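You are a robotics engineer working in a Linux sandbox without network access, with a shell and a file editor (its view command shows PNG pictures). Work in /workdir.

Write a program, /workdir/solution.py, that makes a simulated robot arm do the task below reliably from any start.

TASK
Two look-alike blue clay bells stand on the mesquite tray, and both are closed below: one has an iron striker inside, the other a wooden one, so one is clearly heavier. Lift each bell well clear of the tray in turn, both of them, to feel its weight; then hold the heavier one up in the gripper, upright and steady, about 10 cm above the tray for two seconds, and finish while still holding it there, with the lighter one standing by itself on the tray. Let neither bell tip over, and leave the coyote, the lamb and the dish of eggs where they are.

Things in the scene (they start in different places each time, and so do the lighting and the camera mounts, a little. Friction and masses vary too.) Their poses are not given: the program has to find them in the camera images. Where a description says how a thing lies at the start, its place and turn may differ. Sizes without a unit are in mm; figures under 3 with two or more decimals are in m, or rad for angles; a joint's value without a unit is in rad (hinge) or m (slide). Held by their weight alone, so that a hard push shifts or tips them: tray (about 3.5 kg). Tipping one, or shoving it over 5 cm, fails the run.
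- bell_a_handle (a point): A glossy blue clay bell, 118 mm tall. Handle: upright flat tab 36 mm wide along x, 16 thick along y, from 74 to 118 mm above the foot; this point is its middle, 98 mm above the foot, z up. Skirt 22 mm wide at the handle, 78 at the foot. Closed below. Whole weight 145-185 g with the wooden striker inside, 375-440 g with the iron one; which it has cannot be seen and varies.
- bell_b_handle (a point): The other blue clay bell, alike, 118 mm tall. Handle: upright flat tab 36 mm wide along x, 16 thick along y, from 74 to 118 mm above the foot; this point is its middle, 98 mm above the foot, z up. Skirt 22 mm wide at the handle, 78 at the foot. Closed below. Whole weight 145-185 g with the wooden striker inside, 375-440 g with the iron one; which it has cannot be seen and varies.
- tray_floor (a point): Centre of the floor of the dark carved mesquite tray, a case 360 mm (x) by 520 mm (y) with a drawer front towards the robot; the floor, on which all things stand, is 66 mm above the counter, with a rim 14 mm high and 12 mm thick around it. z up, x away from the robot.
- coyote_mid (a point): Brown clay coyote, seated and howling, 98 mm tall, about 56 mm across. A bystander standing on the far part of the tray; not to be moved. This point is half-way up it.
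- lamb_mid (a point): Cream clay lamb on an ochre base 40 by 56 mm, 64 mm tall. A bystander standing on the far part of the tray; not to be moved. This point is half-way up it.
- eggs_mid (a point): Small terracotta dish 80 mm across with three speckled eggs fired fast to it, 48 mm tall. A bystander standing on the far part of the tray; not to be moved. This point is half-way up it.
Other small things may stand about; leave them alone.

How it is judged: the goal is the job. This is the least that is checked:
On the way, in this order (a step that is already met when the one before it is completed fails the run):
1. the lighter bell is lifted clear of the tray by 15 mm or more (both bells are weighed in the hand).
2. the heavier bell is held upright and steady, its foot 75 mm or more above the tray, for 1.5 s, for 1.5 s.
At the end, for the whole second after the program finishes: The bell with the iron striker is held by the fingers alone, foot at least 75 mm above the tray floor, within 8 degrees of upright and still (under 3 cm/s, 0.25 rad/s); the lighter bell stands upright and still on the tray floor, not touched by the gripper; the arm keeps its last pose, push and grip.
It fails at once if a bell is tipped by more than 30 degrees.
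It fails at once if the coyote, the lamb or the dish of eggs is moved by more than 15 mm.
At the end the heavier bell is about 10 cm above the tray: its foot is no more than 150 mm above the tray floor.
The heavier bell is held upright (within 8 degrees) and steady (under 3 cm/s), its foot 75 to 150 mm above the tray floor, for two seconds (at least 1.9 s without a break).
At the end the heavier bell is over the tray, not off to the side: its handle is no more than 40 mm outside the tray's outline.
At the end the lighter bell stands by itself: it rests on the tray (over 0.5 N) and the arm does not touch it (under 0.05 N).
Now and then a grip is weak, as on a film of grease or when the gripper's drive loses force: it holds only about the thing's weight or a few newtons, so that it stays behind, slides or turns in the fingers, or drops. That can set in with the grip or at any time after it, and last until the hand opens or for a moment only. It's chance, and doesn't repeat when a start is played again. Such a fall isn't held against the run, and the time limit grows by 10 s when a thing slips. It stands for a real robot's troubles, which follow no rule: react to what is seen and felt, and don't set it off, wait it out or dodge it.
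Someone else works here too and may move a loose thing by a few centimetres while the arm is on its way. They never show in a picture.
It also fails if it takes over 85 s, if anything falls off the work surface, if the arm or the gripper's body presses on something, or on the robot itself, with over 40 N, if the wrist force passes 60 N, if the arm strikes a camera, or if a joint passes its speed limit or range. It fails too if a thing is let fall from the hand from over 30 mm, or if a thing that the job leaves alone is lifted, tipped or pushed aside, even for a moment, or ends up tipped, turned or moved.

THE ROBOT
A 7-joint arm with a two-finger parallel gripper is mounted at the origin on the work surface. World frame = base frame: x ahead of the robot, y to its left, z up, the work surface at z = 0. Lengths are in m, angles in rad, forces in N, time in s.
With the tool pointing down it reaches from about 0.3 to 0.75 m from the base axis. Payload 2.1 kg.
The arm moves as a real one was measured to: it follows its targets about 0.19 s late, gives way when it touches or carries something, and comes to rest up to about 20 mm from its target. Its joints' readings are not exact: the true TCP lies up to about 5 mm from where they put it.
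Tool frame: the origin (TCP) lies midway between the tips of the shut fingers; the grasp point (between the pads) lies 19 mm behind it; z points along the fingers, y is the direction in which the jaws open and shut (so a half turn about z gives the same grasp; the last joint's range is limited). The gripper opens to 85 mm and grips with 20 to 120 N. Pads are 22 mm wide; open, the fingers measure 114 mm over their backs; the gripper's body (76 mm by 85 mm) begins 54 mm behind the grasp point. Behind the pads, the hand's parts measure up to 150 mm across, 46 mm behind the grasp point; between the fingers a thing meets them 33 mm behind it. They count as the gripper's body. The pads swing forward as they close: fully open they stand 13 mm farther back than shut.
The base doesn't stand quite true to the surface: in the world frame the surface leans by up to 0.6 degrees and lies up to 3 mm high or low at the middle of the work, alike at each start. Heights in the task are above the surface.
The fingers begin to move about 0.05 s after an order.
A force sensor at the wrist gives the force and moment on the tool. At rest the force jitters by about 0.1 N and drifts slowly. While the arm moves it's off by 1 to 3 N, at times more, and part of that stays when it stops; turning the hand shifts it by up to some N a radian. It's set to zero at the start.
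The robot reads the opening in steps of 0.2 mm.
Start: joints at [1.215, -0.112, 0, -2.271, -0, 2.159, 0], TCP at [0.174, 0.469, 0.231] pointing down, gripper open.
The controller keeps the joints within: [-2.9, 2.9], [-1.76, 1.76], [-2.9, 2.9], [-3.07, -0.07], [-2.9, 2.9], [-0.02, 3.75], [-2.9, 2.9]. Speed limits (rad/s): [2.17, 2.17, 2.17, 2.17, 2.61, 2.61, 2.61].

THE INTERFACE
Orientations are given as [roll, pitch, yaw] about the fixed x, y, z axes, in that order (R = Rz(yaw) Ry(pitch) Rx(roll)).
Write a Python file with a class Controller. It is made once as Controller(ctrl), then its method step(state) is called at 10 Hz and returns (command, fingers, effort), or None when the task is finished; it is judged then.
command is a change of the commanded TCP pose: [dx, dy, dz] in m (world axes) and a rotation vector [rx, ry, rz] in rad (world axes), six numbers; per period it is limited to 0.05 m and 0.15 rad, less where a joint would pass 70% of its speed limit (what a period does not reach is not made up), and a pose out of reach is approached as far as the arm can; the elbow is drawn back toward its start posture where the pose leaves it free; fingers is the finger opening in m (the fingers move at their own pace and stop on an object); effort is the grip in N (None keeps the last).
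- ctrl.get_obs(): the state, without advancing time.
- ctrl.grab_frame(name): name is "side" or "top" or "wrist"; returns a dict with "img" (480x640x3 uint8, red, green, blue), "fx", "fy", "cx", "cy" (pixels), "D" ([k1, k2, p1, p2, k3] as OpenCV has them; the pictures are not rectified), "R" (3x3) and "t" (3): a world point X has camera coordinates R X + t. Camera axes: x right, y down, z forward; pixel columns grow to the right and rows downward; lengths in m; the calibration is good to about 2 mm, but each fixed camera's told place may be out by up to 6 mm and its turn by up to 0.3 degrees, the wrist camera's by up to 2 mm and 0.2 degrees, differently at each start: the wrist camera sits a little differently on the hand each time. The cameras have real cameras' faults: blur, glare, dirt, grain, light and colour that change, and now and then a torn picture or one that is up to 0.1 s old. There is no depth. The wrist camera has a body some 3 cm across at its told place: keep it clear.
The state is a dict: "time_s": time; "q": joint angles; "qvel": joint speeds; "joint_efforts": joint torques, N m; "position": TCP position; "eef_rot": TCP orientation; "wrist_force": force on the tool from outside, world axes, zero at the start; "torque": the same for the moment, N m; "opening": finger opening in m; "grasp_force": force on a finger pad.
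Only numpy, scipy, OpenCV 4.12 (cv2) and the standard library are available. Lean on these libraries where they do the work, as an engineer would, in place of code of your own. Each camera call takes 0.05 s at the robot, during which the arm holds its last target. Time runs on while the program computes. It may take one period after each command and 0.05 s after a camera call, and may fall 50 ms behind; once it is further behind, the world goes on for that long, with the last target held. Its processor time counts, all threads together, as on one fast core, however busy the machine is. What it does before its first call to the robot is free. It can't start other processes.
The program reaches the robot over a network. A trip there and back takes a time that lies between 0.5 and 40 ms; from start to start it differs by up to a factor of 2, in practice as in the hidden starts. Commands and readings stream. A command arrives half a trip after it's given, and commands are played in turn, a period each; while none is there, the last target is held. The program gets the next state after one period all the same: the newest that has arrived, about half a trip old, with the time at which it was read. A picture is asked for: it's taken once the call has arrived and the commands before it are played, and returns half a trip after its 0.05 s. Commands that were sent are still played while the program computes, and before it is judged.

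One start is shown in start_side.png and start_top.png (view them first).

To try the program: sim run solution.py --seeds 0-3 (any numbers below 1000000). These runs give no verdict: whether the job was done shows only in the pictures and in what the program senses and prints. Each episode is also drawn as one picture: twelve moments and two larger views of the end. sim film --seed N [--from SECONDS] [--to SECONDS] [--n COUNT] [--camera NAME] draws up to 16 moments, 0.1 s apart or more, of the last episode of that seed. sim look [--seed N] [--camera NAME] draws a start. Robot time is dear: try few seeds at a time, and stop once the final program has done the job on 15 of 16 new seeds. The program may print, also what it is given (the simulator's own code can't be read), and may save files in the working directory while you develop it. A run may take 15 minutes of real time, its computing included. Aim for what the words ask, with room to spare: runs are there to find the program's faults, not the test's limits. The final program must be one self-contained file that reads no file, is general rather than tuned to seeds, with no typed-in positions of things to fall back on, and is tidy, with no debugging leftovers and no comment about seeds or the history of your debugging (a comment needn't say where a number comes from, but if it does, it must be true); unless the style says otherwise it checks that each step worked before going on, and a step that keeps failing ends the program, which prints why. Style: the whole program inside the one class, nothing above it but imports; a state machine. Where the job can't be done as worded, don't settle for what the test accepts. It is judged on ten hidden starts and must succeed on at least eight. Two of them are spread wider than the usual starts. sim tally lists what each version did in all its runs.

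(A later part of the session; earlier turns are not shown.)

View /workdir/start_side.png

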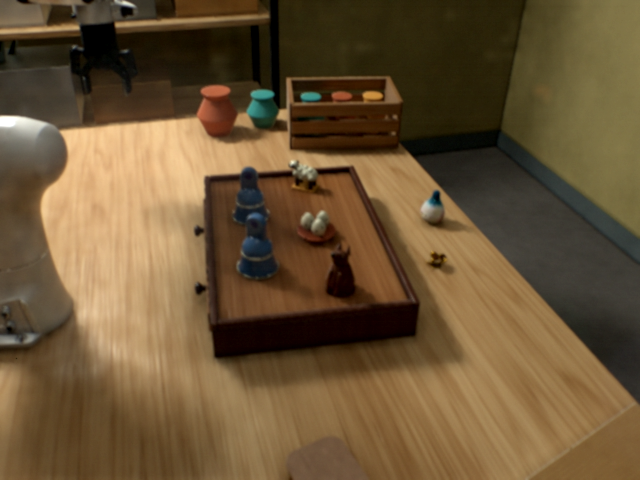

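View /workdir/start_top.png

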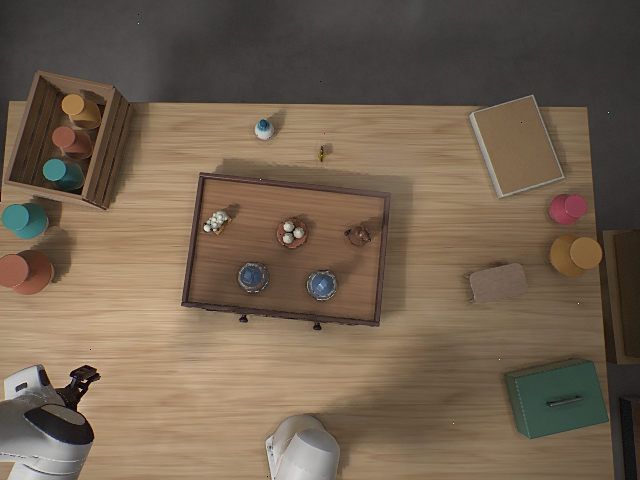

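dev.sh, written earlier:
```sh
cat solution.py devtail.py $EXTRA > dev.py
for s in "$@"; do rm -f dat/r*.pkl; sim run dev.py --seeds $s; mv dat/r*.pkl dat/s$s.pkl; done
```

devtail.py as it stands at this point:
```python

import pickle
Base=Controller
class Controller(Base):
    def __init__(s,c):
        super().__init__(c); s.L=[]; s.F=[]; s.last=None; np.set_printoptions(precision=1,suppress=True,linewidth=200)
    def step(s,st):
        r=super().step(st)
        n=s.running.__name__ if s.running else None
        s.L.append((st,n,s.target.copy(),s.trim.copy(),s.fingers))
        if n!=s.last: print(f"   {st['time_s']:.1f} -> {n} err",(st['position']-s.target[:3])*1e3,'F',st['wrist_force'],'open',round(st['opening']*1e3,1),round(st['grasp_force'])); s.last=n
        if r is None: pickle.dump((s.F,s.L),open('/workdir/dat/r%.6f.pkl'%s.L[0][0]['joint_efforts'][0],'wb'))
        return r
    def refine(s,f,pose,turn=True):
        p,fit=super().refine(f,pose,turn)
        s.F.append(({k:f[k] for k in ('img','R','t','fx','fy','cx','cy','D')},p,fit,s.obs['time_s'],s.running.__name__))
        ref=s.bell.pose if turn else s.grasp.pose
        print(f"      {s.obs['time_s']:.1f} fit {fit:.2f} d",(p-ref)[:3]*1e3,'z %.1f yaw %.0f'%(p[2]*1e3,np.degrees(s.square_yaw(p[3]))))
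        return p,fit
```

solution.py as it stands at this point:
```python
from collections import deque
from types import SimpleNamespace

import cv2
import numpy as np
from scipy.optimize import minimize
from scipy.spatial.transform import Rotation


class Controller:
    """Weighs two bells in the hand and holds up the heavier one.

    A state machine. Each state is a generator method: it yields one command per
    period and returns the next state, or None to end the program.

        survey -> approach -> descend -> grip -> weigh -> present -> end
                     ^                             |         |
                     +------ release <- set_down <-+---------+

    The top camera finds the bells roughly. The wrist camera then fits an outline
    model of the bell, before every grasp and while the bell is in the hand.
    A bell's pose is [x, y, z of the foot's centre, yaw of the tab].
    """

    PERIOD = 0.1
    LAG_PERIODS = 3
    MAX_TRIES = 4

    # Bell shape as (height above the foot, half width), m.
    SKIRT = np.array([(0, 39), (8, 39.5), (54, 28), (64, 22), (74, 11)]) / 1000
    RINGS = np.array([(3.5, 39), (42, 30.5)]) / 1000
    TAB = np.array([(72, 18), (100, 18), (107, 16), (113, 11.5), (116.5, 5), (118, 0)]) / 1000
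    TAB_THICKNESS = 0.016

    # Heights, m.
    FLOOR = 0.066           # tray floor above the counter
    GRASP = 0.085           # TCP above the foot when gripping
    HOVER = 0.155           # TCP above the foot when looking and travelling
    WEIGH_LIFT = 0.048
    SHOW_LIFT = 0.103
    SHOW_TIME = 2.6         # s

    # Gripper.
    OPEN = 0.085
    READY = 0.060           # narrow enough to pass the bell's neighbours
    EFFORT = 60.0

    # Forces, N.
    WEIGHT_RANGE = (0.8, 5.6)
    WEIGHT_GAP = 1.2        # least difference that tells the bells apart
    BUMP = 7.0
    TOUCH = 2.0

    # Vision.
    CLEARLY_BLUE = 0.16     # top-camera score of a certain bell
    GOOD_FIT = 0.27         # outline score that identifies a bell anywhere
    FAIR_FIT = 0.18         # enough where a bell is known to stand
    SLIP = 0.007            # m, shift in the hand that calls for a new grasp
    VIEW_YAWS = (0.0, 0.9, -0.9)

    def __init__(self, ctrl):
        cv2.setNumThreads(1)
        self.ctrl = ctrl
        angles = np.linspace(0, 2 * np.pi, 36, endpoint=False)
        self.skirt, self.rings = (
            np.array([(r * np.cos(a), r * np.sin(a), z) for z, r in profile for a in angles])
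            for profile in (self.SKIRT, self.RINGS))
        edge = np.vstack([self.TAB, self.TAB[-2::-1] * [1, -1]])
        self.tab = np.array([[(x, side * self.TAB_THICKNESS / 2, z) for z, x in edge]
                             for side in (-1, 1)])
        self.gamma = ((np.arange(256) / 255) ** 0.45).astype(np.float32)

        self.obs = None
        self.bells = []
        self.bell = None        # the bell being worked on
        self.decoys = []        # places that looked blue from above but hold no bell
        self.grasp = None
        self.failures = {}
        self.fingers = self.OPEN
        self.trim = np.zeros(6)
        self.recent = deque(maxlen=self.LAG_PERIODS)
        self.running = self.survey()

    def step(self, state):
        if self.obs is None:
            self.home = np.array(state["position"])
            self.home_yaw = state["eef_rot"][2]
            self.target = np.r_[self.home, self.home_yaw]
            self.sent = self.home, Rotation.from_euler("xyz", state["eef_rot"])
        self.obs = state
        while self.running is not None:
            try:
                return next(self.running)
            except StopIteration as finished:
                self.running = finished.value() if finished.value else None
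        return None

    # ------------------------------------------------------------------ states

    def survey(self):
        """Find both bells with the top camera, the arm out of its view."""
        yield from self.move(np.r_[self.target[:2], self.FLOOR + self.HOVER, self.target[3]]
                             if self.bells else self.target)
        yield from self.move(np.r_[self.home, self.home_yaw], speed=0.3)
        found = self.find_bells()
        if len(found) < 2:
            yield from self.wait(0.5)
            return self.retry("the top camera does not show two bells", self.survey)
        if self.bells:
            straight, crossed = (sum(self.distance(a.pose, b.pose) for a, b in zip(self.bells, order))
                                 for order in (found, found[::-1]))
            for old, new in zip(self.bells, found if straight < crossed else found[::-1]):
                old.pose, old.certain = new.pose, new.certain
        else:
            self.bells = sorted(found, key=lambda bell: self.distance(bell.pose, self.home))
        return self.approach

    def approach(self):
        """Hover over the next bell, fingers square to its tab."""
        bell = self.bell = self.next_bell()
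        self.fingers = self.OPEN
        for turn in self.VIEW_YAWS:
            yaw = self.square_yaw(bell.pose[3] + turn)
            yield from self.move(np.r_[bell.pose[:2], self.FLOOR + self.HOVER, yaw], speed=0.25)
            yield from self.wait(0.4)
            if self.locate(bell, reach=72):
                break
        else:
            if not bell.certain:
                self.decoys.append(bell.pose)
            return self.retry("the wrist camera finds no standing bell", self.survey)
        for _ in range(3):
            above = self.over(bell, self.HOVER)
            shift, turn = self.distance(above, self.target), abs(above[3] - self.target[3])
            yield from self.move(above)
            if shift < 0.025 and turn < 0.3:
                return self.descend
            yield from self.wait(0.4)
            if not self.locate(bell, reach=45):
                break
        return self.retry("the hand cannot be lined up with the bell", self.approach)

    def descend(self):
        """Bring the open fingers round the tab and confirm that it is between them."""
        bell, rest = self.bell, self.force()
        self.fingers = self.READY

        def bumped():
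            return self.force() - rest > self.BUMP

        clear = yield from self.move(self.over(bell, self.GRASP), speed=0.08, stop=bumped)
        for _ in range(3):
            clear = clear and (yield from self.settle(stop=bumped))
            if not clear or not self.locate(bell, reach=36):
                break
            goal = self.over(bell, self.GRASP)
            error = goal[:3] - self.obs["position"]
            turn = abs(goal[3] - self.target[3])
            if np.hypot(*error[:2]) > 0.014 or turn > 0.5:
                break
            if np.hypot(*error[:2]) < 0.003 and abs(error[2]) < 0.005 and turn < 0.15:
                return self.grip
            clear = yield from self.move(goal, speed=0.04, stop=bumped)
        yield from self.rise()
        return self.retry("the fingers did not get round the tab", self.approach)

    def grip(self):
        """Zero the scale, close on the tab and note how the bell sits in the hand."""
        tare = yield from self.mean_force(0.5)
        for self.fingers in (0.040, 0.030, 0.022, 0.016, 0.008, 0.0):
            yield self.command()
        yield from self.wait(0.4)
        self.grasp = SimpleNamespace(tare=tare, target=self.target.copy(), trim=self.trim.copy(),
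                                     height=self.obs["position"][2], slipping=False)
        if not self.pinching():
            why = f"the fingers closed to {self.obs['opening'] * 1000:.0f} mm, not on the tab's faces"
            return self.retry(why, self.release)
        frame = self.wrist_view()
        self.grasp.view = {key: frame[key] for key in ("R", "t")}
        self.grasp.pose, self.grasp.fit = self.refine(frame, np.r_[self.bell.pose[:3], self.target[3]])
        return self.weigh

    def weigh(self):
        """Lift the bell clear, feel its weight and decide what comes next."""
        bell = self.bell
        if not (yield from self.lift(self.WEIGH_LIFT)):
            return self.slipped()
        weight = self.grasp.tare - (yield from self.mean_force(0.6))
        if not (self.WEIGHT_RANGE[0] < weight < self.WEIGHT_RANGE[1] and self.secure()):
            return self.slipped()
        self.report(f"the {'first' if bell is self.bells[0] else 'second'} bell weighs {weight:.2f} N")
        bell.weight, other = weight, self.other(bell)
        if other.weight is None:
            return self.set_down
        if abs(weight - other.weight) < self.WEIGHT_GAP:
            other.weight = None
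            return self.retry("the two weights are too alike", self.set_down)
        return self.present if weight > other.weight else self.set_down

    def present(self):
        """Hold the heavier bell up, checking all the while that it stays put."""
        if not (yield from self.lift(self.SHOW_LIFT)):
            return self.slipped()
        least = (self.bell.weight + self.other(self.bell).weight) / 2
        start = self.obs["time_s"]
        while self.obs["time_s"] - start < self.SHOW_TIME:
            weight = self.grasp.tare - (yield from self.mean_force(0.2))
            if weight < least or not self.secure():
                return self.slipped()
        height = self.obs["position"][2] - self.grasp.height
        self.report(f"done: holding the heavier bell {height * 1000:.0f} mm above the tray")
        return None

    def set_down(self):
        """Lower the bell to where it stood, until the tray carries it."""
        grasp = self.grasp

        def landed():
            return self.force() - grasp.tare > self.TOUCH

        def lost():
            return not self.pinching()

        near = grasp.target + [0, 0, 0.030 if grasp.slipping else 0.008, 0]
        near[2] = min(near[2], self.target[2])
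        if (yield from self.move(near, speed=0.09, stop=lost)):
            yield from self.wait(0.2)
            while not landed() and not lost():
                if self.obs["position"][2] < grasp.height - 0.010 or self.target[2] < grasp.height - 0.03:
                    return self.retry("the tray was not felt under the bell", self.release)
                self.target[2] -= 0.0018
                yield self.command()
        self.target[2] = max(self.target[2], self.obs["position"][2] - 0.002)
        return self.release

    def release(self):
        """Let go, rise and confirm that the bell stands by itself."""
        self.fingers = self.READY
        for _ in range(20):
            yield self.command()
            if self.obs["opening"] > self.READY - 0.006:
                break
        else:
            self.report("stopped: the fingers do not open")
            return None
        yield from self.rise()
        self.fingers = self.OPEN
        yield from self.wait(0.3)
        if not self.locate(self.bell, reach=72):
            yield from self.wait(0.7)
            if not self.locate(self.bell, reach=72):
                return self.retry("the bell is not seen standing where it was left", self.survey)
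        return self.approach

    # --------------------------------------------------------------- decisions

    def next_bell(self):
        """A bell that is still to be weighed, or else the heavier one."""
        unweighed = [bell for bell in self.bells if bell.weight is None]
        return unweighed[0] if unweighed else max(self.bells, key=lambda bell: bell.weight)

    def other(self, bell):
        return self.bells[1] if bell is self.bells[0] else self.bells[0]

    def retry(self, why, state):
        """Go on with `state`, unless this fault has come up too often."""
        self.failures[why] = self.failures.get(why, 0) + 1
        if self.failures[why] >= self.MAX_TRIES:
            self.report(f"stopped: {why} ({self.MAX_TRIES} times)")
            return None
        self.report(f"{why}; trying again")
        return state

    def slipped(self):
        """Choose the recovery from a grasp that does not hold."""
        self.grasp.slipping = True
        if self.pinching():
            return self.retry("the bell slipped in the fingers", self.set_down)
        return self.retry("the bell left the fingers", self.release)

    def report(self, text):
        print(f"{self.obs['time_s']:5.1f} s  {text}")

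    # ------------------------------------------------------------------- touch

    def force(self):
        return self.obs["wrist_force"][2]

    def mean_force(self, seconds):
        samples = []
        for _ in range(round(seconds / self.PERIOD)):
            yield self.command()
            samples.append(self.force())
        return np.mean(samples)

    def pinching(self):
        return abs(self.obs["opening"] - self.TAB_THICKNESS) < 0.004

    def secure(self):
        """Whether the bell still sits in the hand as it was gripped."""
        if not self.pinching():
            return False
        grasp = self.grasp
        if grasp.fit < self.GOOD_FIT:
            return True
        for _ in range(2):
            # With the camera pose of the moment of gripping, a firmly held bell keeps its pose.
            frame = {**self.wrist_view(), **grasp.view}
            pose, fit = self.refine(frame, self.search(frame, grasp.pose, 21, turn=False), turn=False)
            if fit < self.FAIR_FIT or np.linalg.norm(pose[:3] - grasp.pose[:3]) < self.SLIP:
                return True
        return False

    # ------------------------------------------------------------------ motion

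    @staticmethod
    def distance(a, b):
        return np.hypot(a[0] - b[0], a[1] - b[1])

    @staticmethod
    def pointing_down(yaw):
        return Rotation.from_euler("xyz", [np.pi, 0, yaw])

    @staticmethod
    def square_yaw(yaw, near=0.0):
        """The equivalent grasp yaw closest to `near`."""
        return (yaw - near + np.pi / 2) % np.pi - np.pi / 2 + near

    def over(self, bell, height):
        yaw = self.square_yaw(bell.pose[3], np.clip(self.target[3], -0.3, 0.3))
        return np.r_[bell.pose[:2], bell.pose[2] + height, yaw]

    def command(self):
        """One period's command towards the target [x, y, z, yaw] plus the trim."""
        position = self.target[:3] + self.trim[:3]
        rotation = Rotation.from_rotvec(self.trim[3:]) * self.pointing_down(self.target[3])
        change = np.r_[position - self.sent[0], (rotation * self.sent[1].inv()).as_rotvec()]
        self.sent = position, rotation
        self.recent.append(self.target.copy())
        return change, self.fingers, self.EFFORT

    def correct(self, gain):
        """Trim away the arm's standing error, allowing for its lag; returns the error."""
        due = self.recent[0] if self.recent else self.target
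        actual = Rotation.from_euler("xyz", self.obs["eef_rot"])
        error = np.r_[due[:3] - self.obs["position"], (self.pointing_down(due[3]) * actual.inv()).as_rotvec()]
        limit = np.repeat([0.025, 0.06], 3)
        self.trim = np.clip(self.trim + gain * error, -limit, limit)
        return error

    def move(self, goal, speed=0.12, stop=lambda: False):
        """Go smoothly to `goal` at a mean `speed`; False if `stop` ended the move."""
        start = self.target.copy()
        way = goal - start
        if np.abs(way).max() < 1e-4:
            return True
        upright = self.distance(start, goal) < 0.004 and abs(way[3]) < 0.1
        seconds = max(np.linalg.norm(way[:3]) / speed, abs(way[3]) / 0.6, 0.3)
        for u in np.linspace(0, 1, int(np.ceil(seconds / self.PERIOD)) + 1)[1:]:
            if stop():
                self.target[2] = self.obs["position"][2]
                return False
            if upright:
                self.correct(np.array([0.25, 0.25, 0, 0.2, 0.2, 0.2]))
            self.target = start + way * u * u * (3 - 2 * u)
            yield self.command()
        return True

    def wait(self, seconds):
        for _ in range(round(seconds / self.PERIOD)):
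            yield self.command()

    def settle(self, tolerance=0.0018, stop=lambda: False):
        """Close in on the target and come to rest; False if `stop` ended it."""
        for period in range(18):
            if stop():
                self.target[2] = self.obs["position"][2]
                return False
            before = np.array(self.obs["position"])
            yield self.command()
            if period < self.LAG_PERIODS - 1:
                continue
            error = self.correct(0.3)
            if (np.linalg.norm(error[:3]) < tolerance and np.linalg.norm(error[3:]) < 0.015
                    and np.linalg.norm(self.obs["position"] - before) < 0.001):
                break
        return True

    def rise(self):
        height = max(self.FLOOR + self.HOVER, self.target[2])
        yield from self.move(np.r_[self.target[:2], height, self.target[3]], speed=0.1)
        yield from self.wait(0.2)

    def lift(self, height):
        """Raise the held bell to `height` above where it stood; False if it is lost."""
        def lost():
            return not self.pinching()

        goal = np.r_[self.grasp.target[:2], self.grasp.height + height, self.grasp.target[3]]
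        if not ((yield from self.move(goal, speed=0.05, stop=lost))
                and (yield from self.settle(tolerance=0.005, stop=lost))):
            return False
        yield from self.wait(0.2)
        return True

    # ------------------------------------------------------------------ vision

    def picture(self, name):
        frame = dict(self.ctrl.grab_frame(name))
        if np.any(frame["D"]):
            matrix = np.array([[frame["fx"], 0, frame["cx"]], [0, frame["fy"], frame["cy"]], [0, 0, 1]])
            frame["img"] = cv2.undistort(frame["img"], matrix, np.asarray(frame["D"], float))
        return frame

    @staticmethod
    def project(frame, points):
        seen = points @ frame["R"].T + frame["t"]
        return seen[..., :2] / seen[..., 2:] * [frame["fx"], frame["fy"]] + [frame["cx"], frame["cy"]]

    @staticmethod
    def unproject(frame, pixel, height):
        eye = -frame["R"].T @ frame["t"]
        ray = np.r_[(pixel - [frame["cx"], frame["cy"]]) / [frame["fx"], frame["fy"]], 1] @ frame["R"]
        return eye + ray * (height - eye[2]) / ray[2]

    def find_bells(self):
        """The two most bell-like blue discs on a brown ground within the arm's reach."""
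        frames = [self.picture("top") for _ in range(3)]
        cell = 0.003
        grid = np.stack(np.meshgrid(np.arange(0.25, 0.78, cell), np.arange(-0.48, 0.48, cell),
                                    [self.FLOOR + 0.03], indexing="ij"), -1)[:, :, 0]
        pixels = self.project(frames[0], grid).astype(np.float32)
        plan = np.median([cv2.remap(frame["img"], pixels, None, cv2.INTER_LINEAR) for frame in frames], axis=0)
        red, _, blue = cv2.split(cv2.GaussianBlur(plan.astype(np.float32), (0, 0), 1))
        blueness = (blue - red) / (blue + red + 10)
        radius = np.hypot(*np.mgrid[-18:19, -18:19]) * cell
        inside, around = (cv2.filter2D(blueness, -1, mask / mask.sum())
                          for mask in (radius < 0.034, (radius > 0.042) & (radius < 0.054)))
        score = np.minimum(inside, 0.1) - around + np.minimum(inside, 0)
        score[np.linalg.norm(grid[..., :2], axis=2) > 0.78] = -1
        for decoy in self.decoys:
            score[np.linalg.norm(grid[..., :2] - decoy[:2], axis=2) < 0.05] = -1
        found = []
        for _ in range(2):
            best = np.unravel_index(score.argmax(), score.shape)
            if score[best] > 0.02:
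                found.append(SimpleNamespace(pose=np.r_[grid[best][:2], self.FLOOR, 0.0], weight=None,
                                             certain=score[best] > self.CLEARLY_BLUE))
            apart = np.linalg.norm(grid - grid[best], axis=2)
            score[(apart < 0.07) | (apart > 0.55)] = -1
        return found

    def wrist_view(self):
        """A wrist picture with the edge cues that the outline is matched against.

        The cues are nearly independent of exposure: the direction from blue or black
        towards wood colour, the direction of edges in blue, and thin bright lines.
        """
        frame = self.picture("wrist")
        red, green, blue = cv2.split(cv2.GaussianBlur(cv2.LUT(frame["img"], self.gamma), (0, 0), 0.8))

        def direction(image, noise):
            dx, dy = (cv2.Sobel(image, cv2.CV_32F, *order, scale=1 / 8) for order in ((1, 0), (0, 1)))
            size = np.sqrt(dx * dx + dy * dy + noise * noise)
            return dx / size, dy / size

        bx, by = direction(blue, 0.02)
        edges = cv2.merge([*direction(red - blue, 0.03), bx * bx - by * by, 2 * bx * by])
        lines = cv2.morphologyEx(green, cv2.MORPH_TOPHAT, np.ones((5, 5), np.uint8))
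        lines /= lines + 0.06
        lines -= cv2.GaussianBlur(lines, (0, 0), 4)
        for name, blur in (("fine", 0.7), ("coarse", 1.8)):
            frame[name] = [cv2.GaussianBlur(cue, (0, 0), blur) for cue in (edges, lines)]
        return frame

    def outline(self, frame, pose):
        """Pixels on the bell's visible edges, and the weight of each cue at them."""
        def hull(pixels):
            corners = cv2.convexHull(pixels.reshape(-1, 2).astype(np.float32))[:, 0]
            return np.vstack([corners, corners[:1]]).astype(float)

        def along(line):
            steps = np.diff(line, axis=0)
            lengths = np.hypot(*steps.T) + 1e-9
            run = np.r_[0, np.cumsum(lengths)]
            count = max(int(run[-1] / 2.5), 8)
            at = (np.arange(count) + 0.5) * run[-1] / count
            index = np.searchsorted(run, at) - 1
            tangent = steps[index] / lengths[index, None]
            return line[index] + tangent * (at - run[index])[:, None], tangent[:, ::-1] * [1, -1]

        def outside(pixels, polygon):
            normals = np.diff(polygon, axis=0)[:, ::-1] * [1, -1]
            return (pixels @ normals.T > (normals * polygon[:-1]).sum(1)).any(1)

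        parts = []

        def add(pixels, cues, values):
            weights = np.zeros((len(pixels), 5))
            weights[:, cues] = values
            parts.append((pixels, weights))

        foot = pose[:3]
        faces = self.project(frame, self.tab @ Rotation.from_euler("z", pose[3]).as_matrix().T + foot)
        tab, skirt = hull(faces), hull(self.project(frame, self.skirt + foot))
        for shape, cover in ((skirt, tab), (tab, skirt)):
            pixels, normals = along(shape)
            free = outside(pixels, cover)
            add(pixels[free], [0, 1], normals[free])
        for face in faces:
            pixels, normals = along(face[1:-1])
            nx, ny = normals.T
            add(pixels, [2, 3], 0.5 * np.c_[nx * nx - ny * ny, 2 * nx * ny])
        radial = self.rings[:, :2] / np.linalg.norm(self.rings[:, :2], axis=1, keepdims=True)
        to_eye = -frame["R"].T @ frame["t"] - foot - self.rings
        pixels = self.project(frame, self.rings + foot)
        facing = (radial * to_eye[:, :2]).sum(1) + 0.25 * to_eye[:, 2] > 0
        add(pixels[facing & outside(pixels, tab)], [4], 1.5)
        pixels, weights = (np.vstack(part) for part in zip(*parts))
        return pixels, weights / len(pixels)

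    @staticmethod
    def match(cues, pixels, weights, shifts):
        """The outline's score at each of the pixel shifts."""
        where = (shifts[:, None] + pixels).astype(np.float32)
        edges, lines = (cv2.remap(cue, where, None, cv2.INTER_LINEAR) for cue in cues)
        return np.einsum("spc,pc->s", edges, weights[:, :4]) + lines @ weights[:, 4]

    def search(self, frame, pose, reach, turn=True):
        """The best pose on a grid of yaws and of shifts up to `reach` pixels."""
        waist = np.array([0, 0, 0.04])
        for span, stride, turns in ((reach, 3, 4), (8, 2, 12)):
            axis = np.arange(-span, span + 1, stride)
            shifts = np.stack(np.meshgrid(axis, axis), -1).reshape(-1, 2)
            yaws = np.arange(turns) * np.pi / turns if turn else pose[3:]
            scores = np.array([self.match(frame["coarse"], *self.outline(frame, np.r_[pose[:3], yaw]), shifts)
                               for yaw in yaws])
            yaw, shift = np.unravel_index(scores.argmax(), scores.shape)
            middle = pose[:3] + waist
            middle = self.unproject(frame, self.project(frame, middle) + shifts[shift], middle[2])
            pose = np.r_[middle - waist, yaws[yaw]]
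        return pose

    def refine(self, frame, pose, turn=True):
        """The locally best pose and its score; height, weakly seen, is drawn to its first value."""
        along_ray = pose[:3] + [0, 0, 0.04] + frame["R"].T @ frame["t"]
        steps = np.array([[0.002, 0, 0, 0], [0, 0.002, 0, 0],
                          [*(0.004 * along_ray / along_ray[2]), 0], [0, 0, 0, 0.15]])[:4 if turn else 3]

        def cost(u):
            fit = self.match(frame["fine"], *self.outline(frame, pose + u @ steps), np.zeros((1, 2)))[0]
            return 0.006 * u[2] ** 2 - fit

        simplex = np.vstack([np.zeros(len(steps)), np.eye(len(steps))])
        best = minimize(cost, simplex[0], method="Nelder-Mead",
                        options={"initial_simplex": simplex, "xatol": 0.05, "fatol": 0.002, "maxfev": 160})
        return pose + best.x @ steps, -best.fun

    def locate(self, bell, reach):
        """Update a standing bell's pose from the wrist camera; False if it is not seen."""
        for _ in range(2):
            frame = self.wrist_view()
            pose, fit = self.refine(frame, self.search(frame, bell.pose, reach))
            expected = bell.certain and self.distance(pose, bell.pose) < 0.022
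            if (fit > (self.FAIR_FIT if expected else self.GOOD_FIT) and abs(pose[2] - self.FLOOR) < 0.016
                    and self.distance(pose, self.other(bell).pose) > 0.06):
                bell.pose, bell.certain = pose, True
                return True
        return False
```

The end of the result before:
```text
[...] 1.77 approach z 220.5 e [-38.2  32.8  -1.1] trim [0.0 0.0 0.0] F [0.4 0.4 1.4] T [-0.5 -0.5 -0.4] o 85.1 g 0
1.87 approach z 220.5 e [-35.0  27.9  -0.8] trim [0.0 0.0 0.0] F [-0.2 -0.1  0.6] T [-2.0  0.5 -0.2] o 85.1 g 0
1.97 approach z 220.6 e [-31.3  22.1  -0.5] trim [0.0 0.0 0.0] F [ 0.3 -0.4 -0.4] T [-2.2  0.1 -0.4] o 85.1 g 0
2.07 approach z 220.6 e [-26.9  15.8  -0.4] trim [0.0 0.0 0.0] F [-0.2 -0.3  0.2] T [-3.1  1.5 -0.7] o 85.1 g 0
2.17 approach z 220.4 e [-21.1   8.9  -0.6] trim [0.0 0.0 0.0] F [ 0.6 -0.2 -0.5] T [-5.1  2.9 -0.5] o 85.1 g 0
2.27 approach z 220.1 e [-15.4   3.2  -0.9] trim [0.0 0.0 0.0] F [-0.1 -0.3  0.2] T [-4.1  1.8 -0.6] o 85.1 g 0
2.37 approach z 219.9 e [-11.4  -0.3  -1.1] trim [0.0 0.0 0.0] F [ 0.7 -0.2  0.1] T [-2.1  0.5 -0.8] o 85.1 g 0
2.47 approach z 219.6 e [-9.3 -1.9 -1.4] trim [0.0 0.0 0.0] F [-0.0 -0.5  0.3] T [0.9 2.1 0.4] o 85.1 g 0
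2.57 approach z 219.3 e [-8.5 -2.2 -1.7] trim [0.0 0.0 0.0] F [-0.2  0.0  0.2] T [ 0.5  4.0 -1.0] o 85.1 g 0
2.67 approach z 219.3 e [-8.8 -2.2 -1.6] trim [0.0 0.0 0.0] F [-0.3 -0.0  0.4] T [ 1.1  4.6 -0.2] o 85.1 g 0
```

```bash
cd /workdir; python3 - <<'E'
s=open('solution.py').read()
def rep(a,b,n=1):
    global s
    assert s.count(a)==n,(a,s.count(a)); s=s.replace(a,b)
rep('''        yield from self.move(np.r_[self.target[:2], self.FLOOR + self.HOVER, self.target[3]]
                             if self.bells else self.target)
        yield from self.move(np.r_[self.home, self.home_yaw], speed=0.3)
''','''        yield from self.move(self.home, speed=self.TRAVEL_SPEED)
''')
rep('''            self.home = np.array(state["position"])
            self.home_yaw = state["eef_rot"][2]
            self.target = np.r_[self.home, self.home_yaw]
            self.sent = self.home, Rotation.from_euler("xyz", state["eef_rot"])
''','''            self.home = np.r_[state["position"], state["eef_rot"][2]]
            self.target = self.home.copy()
            self.sent = self.home[:3], Rotation.from_euler("xyz", state["eef_rot"])
''')
rep("        self.obs = None\n","        self.obs = self.home = self.target = self.sent = None\n")
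rep("yaw], speed=0.25)","yaw], speed=self.TRAVEL_SPEED)")
rep("abs(way[3]) / 0.6","abs(way[3]) / 0.55")
rep("    MAX_TRIES = 4\n","    MAX_TRIES = 4\n    TRAVEL_SPEED = 0.22     # m/s\n")
for r in (72,45,36): s=s.replace(f", reach={r})",")")
rep("def locate(self, bell, reach):","def locate(self, bell):")
rep("self.search(frame, bell.pose, reach))","self.search(frame, bell.pose, 72))")
rep("    SLIP = 0.007            # m, shift in the hand that calls for a new grasp\n",
    "    SLIP_ACROSS = 0.0045    # m, shift in the hand across the line of sight that counts as a slip\n    SLIP_ALONG = 0.010      # m, the same along it\n")
rep('''target=self.target.copy(), trim=self.trim.copy(),
                                     height=self.obs["position"][2], slipping=False)
''','''slipping=False,
                                     place=np.r_[self.target[:2], self.obs["position"][2], self.target[3]])
''')
rep('''            return self.retry(why, self.release)
''','''            return self.retry(why, self.release)
        if not self.holding():
            return self.retry("the grip is weak", self.release)
''')
rep('''            why = f"the fingers closed to {self.obs['opening'] * 1000:.0f} mm, not on the tab's faces"
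            return self.retry(why, self.release)
''','''            return self.retry("the fingers did not close on the tab's faces", self.release)
''')
rep("self.grasp.height\n","self.grasp.place[2]\n")
a=s.index("        near = grasp.target"); b=s.index("    def release(self)")
s=s[:a]+'''        def struck():
            return lost() or self.force() - grasp.tare > self.BUMP

        self.target[2] += self.trim[2]
        self.trim[2] = 0
        near = grasp.place + [0, 0, 0.022 if grasp.slipping else 0.009, 0]
        near[2] = min(near[2], self.obs["position"][2])
        if (yield from self.move(near, speed=0.1, stop=struck)):
            yield from self.wait(0.2, stop=struck)
            while not landed() and not lost():
                if self.target[2] < grasp.place[2] - 0.03:
                    self.report("stopped: the tray is not felt under the bell")
                    return None
                self.target[2] -= 0.0016
                yield self.command()
        self.target[2] = self.obs["position"][2]
        return self.release

'''+s[b:]
rep('''    def wait(self, seconds):
        for _ in range(round(seconds / self.PERIOD)):
            yield self.command()
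''','''    def wait(self, seconds, stop=lambda: False):
        for _ in range(round(seconds / self.PERIOD)):
            if stop():
                return
            yield self.command()
''')
rep('''            return not self.pinching()

        goal = np.r_[self.grasp.target[:2], self.grasp.height + height, self.grasp.target[3]]
''','''            return not self.holding()

        goal = self.grasp.place + [0, 0, height, 0]
''')
rep('''        yield from self.wait(0.2)
        return True
''','''        yield from self.wait(0.2, stop=lost)
        return not lost()
''')
rep("False if it is lost.","False if the grip fails.")
a=s.index("    def secure(self)"); b=s.index("    # ------------------------------------------------------------------ motion")
s=s[:a]+'''    def holding(self):
        return self.pinching() and self.obs["grasp_force"] > self.EFFORT / 2

    def secure(self):
        """Whether the bell still sits in the hand as it was gripped."""
        if not self.holding():
            return False
        grasp = self.grasp
        if grasp.fit < self.GOOD_FIT:
            return True
        for _ in range(2):
            # With the camera pose of the moment of gripping, a firmly held bell keeps its pose.
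            frame = {**self.wrist_view(), **grasp.view}
            pose, fit = self.refine(frame, self.search(frame, grasp.pose, 21, turn=False), turn=False)
            shift, sight = pose[:3] - grasp.pose[:3], self.line_of_sight(frame, grasp.pose)
            slip = np.hypot(np.linalg.norm(np.cross(shift, sight)) / self.SLIP_ACROSS,
                            shift @ sight / self.SLIP_ALONG)
            if fit > grasp.fit / 2 and slip < 1:
                return True
        return False

'''+s[b:]
rep('''    def find_bells(self):''','''    def line_of_sight(self, frame, pose):
        ray = pose[:3] + self.WAIST + frame["R"].T @ frame["t"]
        return ray / np.linalg.norm(ray)

    def find_bells(self):''')
rep("    TAB_THICKNESS = 0.016\n","    TAB_THICKNESS = 0.016\n    WAIST = np.array([0, 0, 0.04])\n")
rep("        waist = np.array([0, 0, 0.04])\n","")
rep("pose[:3] + waist","pose[:3] + self.WAIST"); rep("middle - waist","middle - self.WAIST")
rep('''        along_ray = pose[:3] + [0, 0, 0.04] + frame["R"].T @ frame["t"]
''','''        sight = self.line_of_sight(frame, pose)
''')
rep("along_ray / along_ray[2]","sight / sight[2]")
rep('''            yield self.command()
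            samples.append(self.force())
''','''            yield self.command()
            samples.append(self.force())
            if stop():
                break
''')
rep("def mean_force(self, seconds):","def mean_force(self, seconds, stop=lambda: False):")
rep("self.mean_force(0.6))","self.mean_force(0.6, stop=self.failing))")
rep("self.mean_force(0.2))","self.mean_force(0.2, stop=self.failing))")
rep('''    def holding(self):
        return self.pinching() and self.obs["grasp_force"] > self.EFFORT / 2
''','''    def failing(self):
        return not self.pinching() or self.obs["grasp_force"] < self.EFFORT / 2
''')
rep('''        def lost():
            return not self.holding()

''','')
s=s.replace("not self.holding()","self.failing()")
rep("speed=0.05, stop=lost","speed=0.05, stop=self.failing"); rep("tolerance=0.005, stop=lost","tolerance=0.005, stop=self.failing")
rep('''self.wait(0.2, stop=lost)
        return not lost()''','''self.wait(0.2, stop=self.failing)
        return not self.failing()''')
rep('"the bell slipped in the fingers"','"the grip is weak or the bell slipped in it"')
open('solution.py','w').write(s)
d=open('devtail.py').read()
d=d.replace("        print(f\"      {s.obs","        if turn or np.linalg.norm((p-ref)[:3])>.003 or fit<.3: print(f\"      {s.obs")
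d=d.replace("if n!=s.last: print","if n!=s.last and n in ('weigh','release',None): print").replace("); s.last=n",")\n        s.last=n")
open('devtail.py','w').write(d)
E
bash dev.sh 5 12 22 38 39
```

```text
seed 5: ran (30.28 s, 0.44 s of it while the program computed)
  peaks (forces smoothed over 0.04 s; joint_speed as a share of its limit): {'wrist_N': 4.85, 'joint_speed': 0.45}
  printed:
          2.9 fit 0.32 d [ 2.2 -0.1  1.5] z 67.5 yaw -40
          4.7 fit 0.40 d [0.4 0.8 1.6] z 69.1 yaw -41
          6.3 fit 0.40 d [-0.3  1.4 -0.6] z 68.5 yaw -44
          8.0 fit 0.25 d [ 0.7 -0.4  0. ] z 68.6 yaw -41
       8.0 -> weigh err [ 2.7  0.7 -1.3] F [ 0.5 -0.4  0.2] open 15.1 60
     10.9 s  the first bell weighs 1.81 N
       12.4 -> release err [-3.3 -0.4  0. ] F [-3.3 -1.5 10. ] open 15.1 61
          14.0 fit 0.39 d [-5.1 -2.5  1.1] z 69.6 yaw -37
          15.8 fit 0.52 d [10.3 -6.3 -6.1] z 59.9 yaw -24
          17.1 fit 0.55 d [ 0.1 -0.3 -3. ] z 56.9 yaw -25
          19.9 fit 0.48 d [-0.5  1.4  2.4] z 59.3 yaw -24
          21.5 fit 0.31 d [ 0.   0.4 -0.3] z 59.0 yaw -17
       21.5 -> weigh err [-0.2  0.4 -0.5] F [ 0.9 -0.5 -0.4] open 15.3 60
     24.4 s  the second bell weighs 4.07 N
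          26.3 fit 0.42 d [-2.1 -0.2  4.6] z 63.6 yaw -17
          26.6 fit 0.42 d [-2.4 -0.2  4.9] z 63.9 yaw -17
          26.8 fit 0.42 d [-2.3 -0.1  4.8] z 63.8 yaw -17
          27.1 fit 0.42 d [-2.4 -0.1  5. ] z 64.0 yaw -17
          27.4 fit 0.42 d [-2.3 -0.2  4.8] z 63.8 yaw -17
          27.6 fit 0.42 d [-2.4 -0.1  4.9] z 63.9 yaw -17
          27.9 fit 0.42 d [-2.4 -0.1  4.9] z 63.9 yaw -17
          28.1 fit 0.42 d [-2.3 -0.1  4.8] z 63.8 yaw -17
          28.4 fit 0.42 d [-2.3 -0.2  4.7] z 63.7 yaw -17
          28.7 fit 0.42 d [-2.4 -0.1  4.9] z 63.9 yaw -17
          28.9 fit 0.41 d [-2.3 -0.1  4.8] z 63.8 yaw -17
     28.9 s  done: holding the heavier bell 105 mm above the tray
       28.9 -> None err [-0.3  0.1  1.7] F [ 0.4 -0.5 -3.9] open 15.3 59
seed 5 drawn, picture: /workdir/pics/film_12_5.png
1 run
seed 12: ran (32.47 s, 0.38 s of it while the program computed)
  peaks (forces smoothed over 0.04 s; joint_speed as a share of its limit): {'wrist_N': 4.74, 'joint_speed': 0.41}
  printed:
          2.9 fit 0.48 d [11.4 -2.1 -4.1] z 61.9 yaw -38
          4.7 fit 0.51 d [-1.2 -1.6 -2.5] z 59.4 yaw -37
          6.3 fit 0.43 d [-1.7  1.3  3.8] z 63.2 yaw -49
          8.7 fit 0.48 d [-0.6  0.   1.6] z 64.8 yaw -41
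          10.3 fit 0.32 d [ 0.4  0.6 -0.5] z 64.3 yaw -46
       10.3 -> weigh err [-1.7  1.  -0.4] F [0.  0.2 0. ] open 15.3 60
     13.2 s  the first bell weighs 1.61 N
       15.0 -> release err [-2. -1.  0.] F [-0.7 -0.2  2.2] open 15.3 60
          16.7 fit 0.48 d [ 0.4 -3.9 -3. ] z 61.9 yaw -48
          18.8 fit 0.50 d [10.2 -7.  -4.2] z 61.8 yaw 0
          21.9 fit 0.52 d [-1.   1.9  1.7] z 63.5 yaw 1
          23.5 fit 0.32 d [ 0.  -1.2  0.8] z 64.3 yaw 2
       23.5 -> weigh err [-1.5  0.8  1.2] F [-0.5 -0.   1.2] open 15.3 59
          26.6 fit 0.46 d [-2.3 -0.5  2.7] z 67.0 yaw 2
     26.6 s  the second bell weighs 3.87 N
          28.5 fit 0.43 d [-2.4 -0.5  2.8] z 67.0 yaw 2
          28.8 fit 0.44 d [-2.3 -0.6  2.6] z 66.9 yaw 2
          29.0 fit 0.44 d [-2.3 -0.4  2.6] z 66.9 yaw 2
          29.3 fit 0.44 d [-2.3 -0.1  2.9] z 67.1 yaw 2
          29.6 fit 0.44 d [-2.4 -0.2  3.2] z 67.4 yaw 2
          29.8 fit 0.45 d [-2.2 -0.1  2.8] z 67.1 yaw 2
          30.1 fit 0.44 d [-2.5 -0.2  3.2] z 67.5 yaw 2
          30.3 fit 0.44 d [-2.5 -0.5  3.4] z 67.7 yaw 2
          30.6 fit 0.44 d [-2.2 -0.6  2.7] z 67.0 yaw 2
          30.9 fit 0.43 d [-2.4 -0.3  2.7] z 67.0 yaw 2
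          31.1 fit 0.43 d [-2.2 -0.6  2.6] z 66.8 yaw 2
     31.1 s  done: holding the heavier bell 104 mm above the tray
       31.1 -> None err [-0.3  0.   1. ] F [-0.2  0.2 -3.8] open 15.3 59
seed 12 drawn, picture: /workdir/pics/film_13_12.png
1 run
seed 22: ran (47.18 s, 0.87 s of it while the program computed)
  peaks (forces smoothed over 0.04 s; joint_speed as a share of its limit): {'wrist_N': 5.15, 'joint_speed': 0.29}
  printed:
          2.9 fit 0.26 d [0.6 2.1 3.5] z 69.5 yaw 24
          4.2 fit 0.31 d [-1.  -4.   3.8] z 73.3 yaw 34
          5.9 fit 0.29 d [-0.6  0.4 -0.4] z 72.8 yaw 30
          7.5 fit 0.26 d [ 5.  -1.4 -2. ] z 70.8 yaw 32
       7.5 -> weigh err [ 2.6  0.9 -0.4] F [-0.   0.6 -0.1] open 15.0 62
     10.6 s  the first bell weighs 4.24 N
       12.3 -> release err [-2.5  0.1  0. ] F [-1.8 -0.1  2.3] open 15.0 62
          13.9 fit 0.34 d [-3.2 -2.9  2.2] z 75.1 yaw 37
          15.8 fit 0.49 d [ 7.7 -8.7 -5.2] z 60.8 yaw -41
          17.6 fit 0.52 d [-0.7 -1.6 -2.9] z 57.9 yaw -38
          20.2 fit 0.52 d [-0.2  2.   4.3] z 62.2 yaw -38
          21.6 fit 0.54 d [ 0.  -0.2 -0. ] z 62.2 yaw -39
          23.2 fit 0.44 d [ 0.1  0.2 -0.3] z 61.9 yaw -40
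       23.2 -> weigh err [-1.3  1.1 -1.8] F [-0.   0.2 -0.7] open 15.3 60
     25.7 s  the second bell weighs 1.56 N
       27.1 -> release err [-3.   1.9  0. ] F [-1.3  0.7  4.3] open 15.3 61
          28.8 fit 0.51 d [-2.5  0.  -2.6] z 59.6 yaw -37
          31.8 fit 0.34 d [ 0.  -1.4  0.4] z 75.5 yaw 48
          33.7 fit 0.26 d [ 3.   1.7 -1.3] z 74.2 yaw 43
          34.7 fit 0.28 d [-0.8  0.9 -4.2] z 70.1 yaw 40
          35.5 fit 0.29 d [-2.3  0.3  1.6] z 71.7 yaw 36
          37.1 fit 0.22 d [ 3.9 -2.9  0.2] z 71.9 yaw 46
       37.1 -> weigh err [ 0.6  0.2 -0.9] F [-0.2  0.   0.4] open 15.1 58
     40.7 s  the first bell weighs 3.99 N
     45.9 s  done: holding the heavier bell 105 mm above the tray
       45.9 -> None err [ 0.4 -0.   2.1] F [-0.1 -0.2 -4.1] open 15.1 58
seed 22 drawn, picture: /workdir/pics/film_14_22.png
1 run
seed 38: ran (42.07 s, 0.42 s of it while the program computed)
  peaks (forces smoothed over 0.04 s; joint_speed as a share of its limit): {'wrist_N': 7.12, 'joint_speed': 0.27}
  printed:
          2.9 fit 0.39 d [10.  -1.8 -7.1] z 58.9 yaw 2
          6.0 fit 0.43 d [-1.6  1.6  2.1] z 61.0 yaw 3
          7.6 fit 0.31 d [-0.  -1.2  1.2] z 62.2 yaw 2
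       7.6 -> weigh err [-1.   0.5  0.5] F [0.4 0.  0.4] open 15.3 59
     10.7 s  the first bell weighs 4.08 N
       12.4 -> release err [-2.2 -1.   0. ] F [-1.8 -0.3  2.7] open 15.3 60
          14.1 fit 0.44 d [-0.6 -4.2 -4.2] z 56.9 yaw 2
          15.5 fit 0.64 d [  5.2 -10.   -2.4] z 63.6 yaw -35
          17.2 fit 0.59 d [-0.2 -1.1 -2.4] z 61.1 yaw -36
          18.7 fit 0.63 d [-0.3  1.3  1.5] z 62.7 yaw -35
          20.4 fit 0.51 d [ 0.7  1.1 -0.6] z 62.1 yaw -35
       20.4 -> weigh err [ 2.2 -0.2 -1.3] F [-0.   0.2  0.4] open 15.3 59
     23.3 s  the second bell weighs 1.57 N
       25.2 -> release err [-2.8  0.2  0. ] F [-1.3  0.2  3.2] open 15.3 59
          26.9 fit 0.63 d [-4.9 -0.7 -1.8] z 60.9 yaw -34
          28.7 fit 0.47 d [ 0.5  0.4 -0.2] z 56.7 yaw 2
          31.5 fit 0.42 d [-0.9  1.7  1.9] z 58.6 yaw 3
          33.1 fit 0.27 d [-0.6 -2.2  3.2] z 61.8 yaw 6
       33.1 -> weigh err [-0.8 -0.6  0.4] F [0.5 0.2 0.2] open 15.3 60
     36.2 s  the first bell weighs 4.09 N
          38.3 fit 0.37 d [-1.9 -0.3  2.7] z 64.5 yaw 6
          38.6 fit 0.39 d [-2.1 -0.7  3.9] z 65.7 yaw 6
          38.8 fit 0.39 d [-1.6 -0.5  2.8] z 64.6 yaw 6
          39.1 fit 0.40 d [-2.1 -0.7  3.9] z 65.7 yaw 6
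          39.4 fit 0.39 d [-1.6 -0.5  2.9] z 64.8 yaw 6
          39.9 fit 0.38 d [-1.9 -0.5  2.8] z 64.6 yaw 6
          40.4 fit 0.38 d [-1.8 -0.4  2.7] z 64.5 yaw 6
          40.7 fit 0.40 d [-2.  -0.8  3.8] z 65.6 yaw 6
     40.7 s  done: holding the heavier bell 104 mm above the tray
       40.7 -> None err [-0.3 -0.1  1.2] F [-0.2 -0.1 -3.8] open 15.3 59
seed 38 drawn, picture: /workdir/pics/film_15_38.png
1 run
seed 39: ran (42.23 s, 0.41 s of it while the program computed)
  peaks (forces smoothed over 0.04 s; joint_speed as a share of its limit): {'wrist_N': 8.89, 'joint_speed': 0.53}
  printed:
          2.9 fit 0.56 d [ 9.   7.  -3.7] z 62.3 yaw -28
          4.4 fit 0.61 d [-0.1 -1.  -2.2] z 60.1 yaw -26
          6.0 fit 0.63 d [-1.8  1.2  2.3] z 62.4 yaw -25
          7.6 fit 0.61 d [ 0.6  0.  -0.5] z 62.0 yaw -24
          9.2 fit 0.47 d [-0.3  0.4  1.3] z 63.2 yaw -24
       9.2 -> weigh err [-1.3 -0.5 -0.1] F [ 0.1 -0.1 -0. ] open 15.3 60
     12.3 s  the first bell weighs 4.23 N
       14.0 -> release err [-2.4 -1.1  0. ] F [-1.8 -1.   2.8] open 15.3 60
          15.7 fit 0.61 d [-0.8 -2.2 -0.3] z 61.7 yaw -25
          17.4 fit 0.60 d [ 7.6 -1.2 -2.5] z 63.5 yaw 15
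          20.2 fit 0.55 d [-1.2  1.5  1.8] z 65.3 yaw 10
          21.9 fit 0.47 d [-0.1 -1.6  0.6] z 65.9 yaw 7
       21.9 -> weigh err [-0.4  0.2 -0.1] F [ 0.3 -0.1 -0.4] open 15.3 59
     24.0 s  the second bell weighs 1.72 N
       25.5 -> release err [-2.8 -0.2  0. ] F [-1.3  0.2  3.1] open 15.3 59
          27.2 fit 0.59 d [-3.2 -3.8 -0.6] z 64.7 yaw 28
          28.9 fit 0.60 d [ 0.1  0.3 -0.7] z 61.0 yaw -26
          31.7 fit 0.60 d [-1.3  1.2  1.8] z 62.8 yaw -24
          33.3 fit 0.48 d [-0.1 -0.   0.7] z 63.5 yaw -23
       33.3 -> weigh err [-0.5 -0.6  0.2] F [ 0.3 -0.2  0.1] open 15.3 60
     36.4 s  the first bell weighs 4.33 N
     40.9 s  done: holding the heavier bell 104 mm above the tray
       40.9 -> None err [-0.1 -0.5  1.1] F [-0.1 -0.2 -4.2] open 15.3 59
seed 39 drawn, picture: /workdir/pics/film_16_39.png
1 run
```

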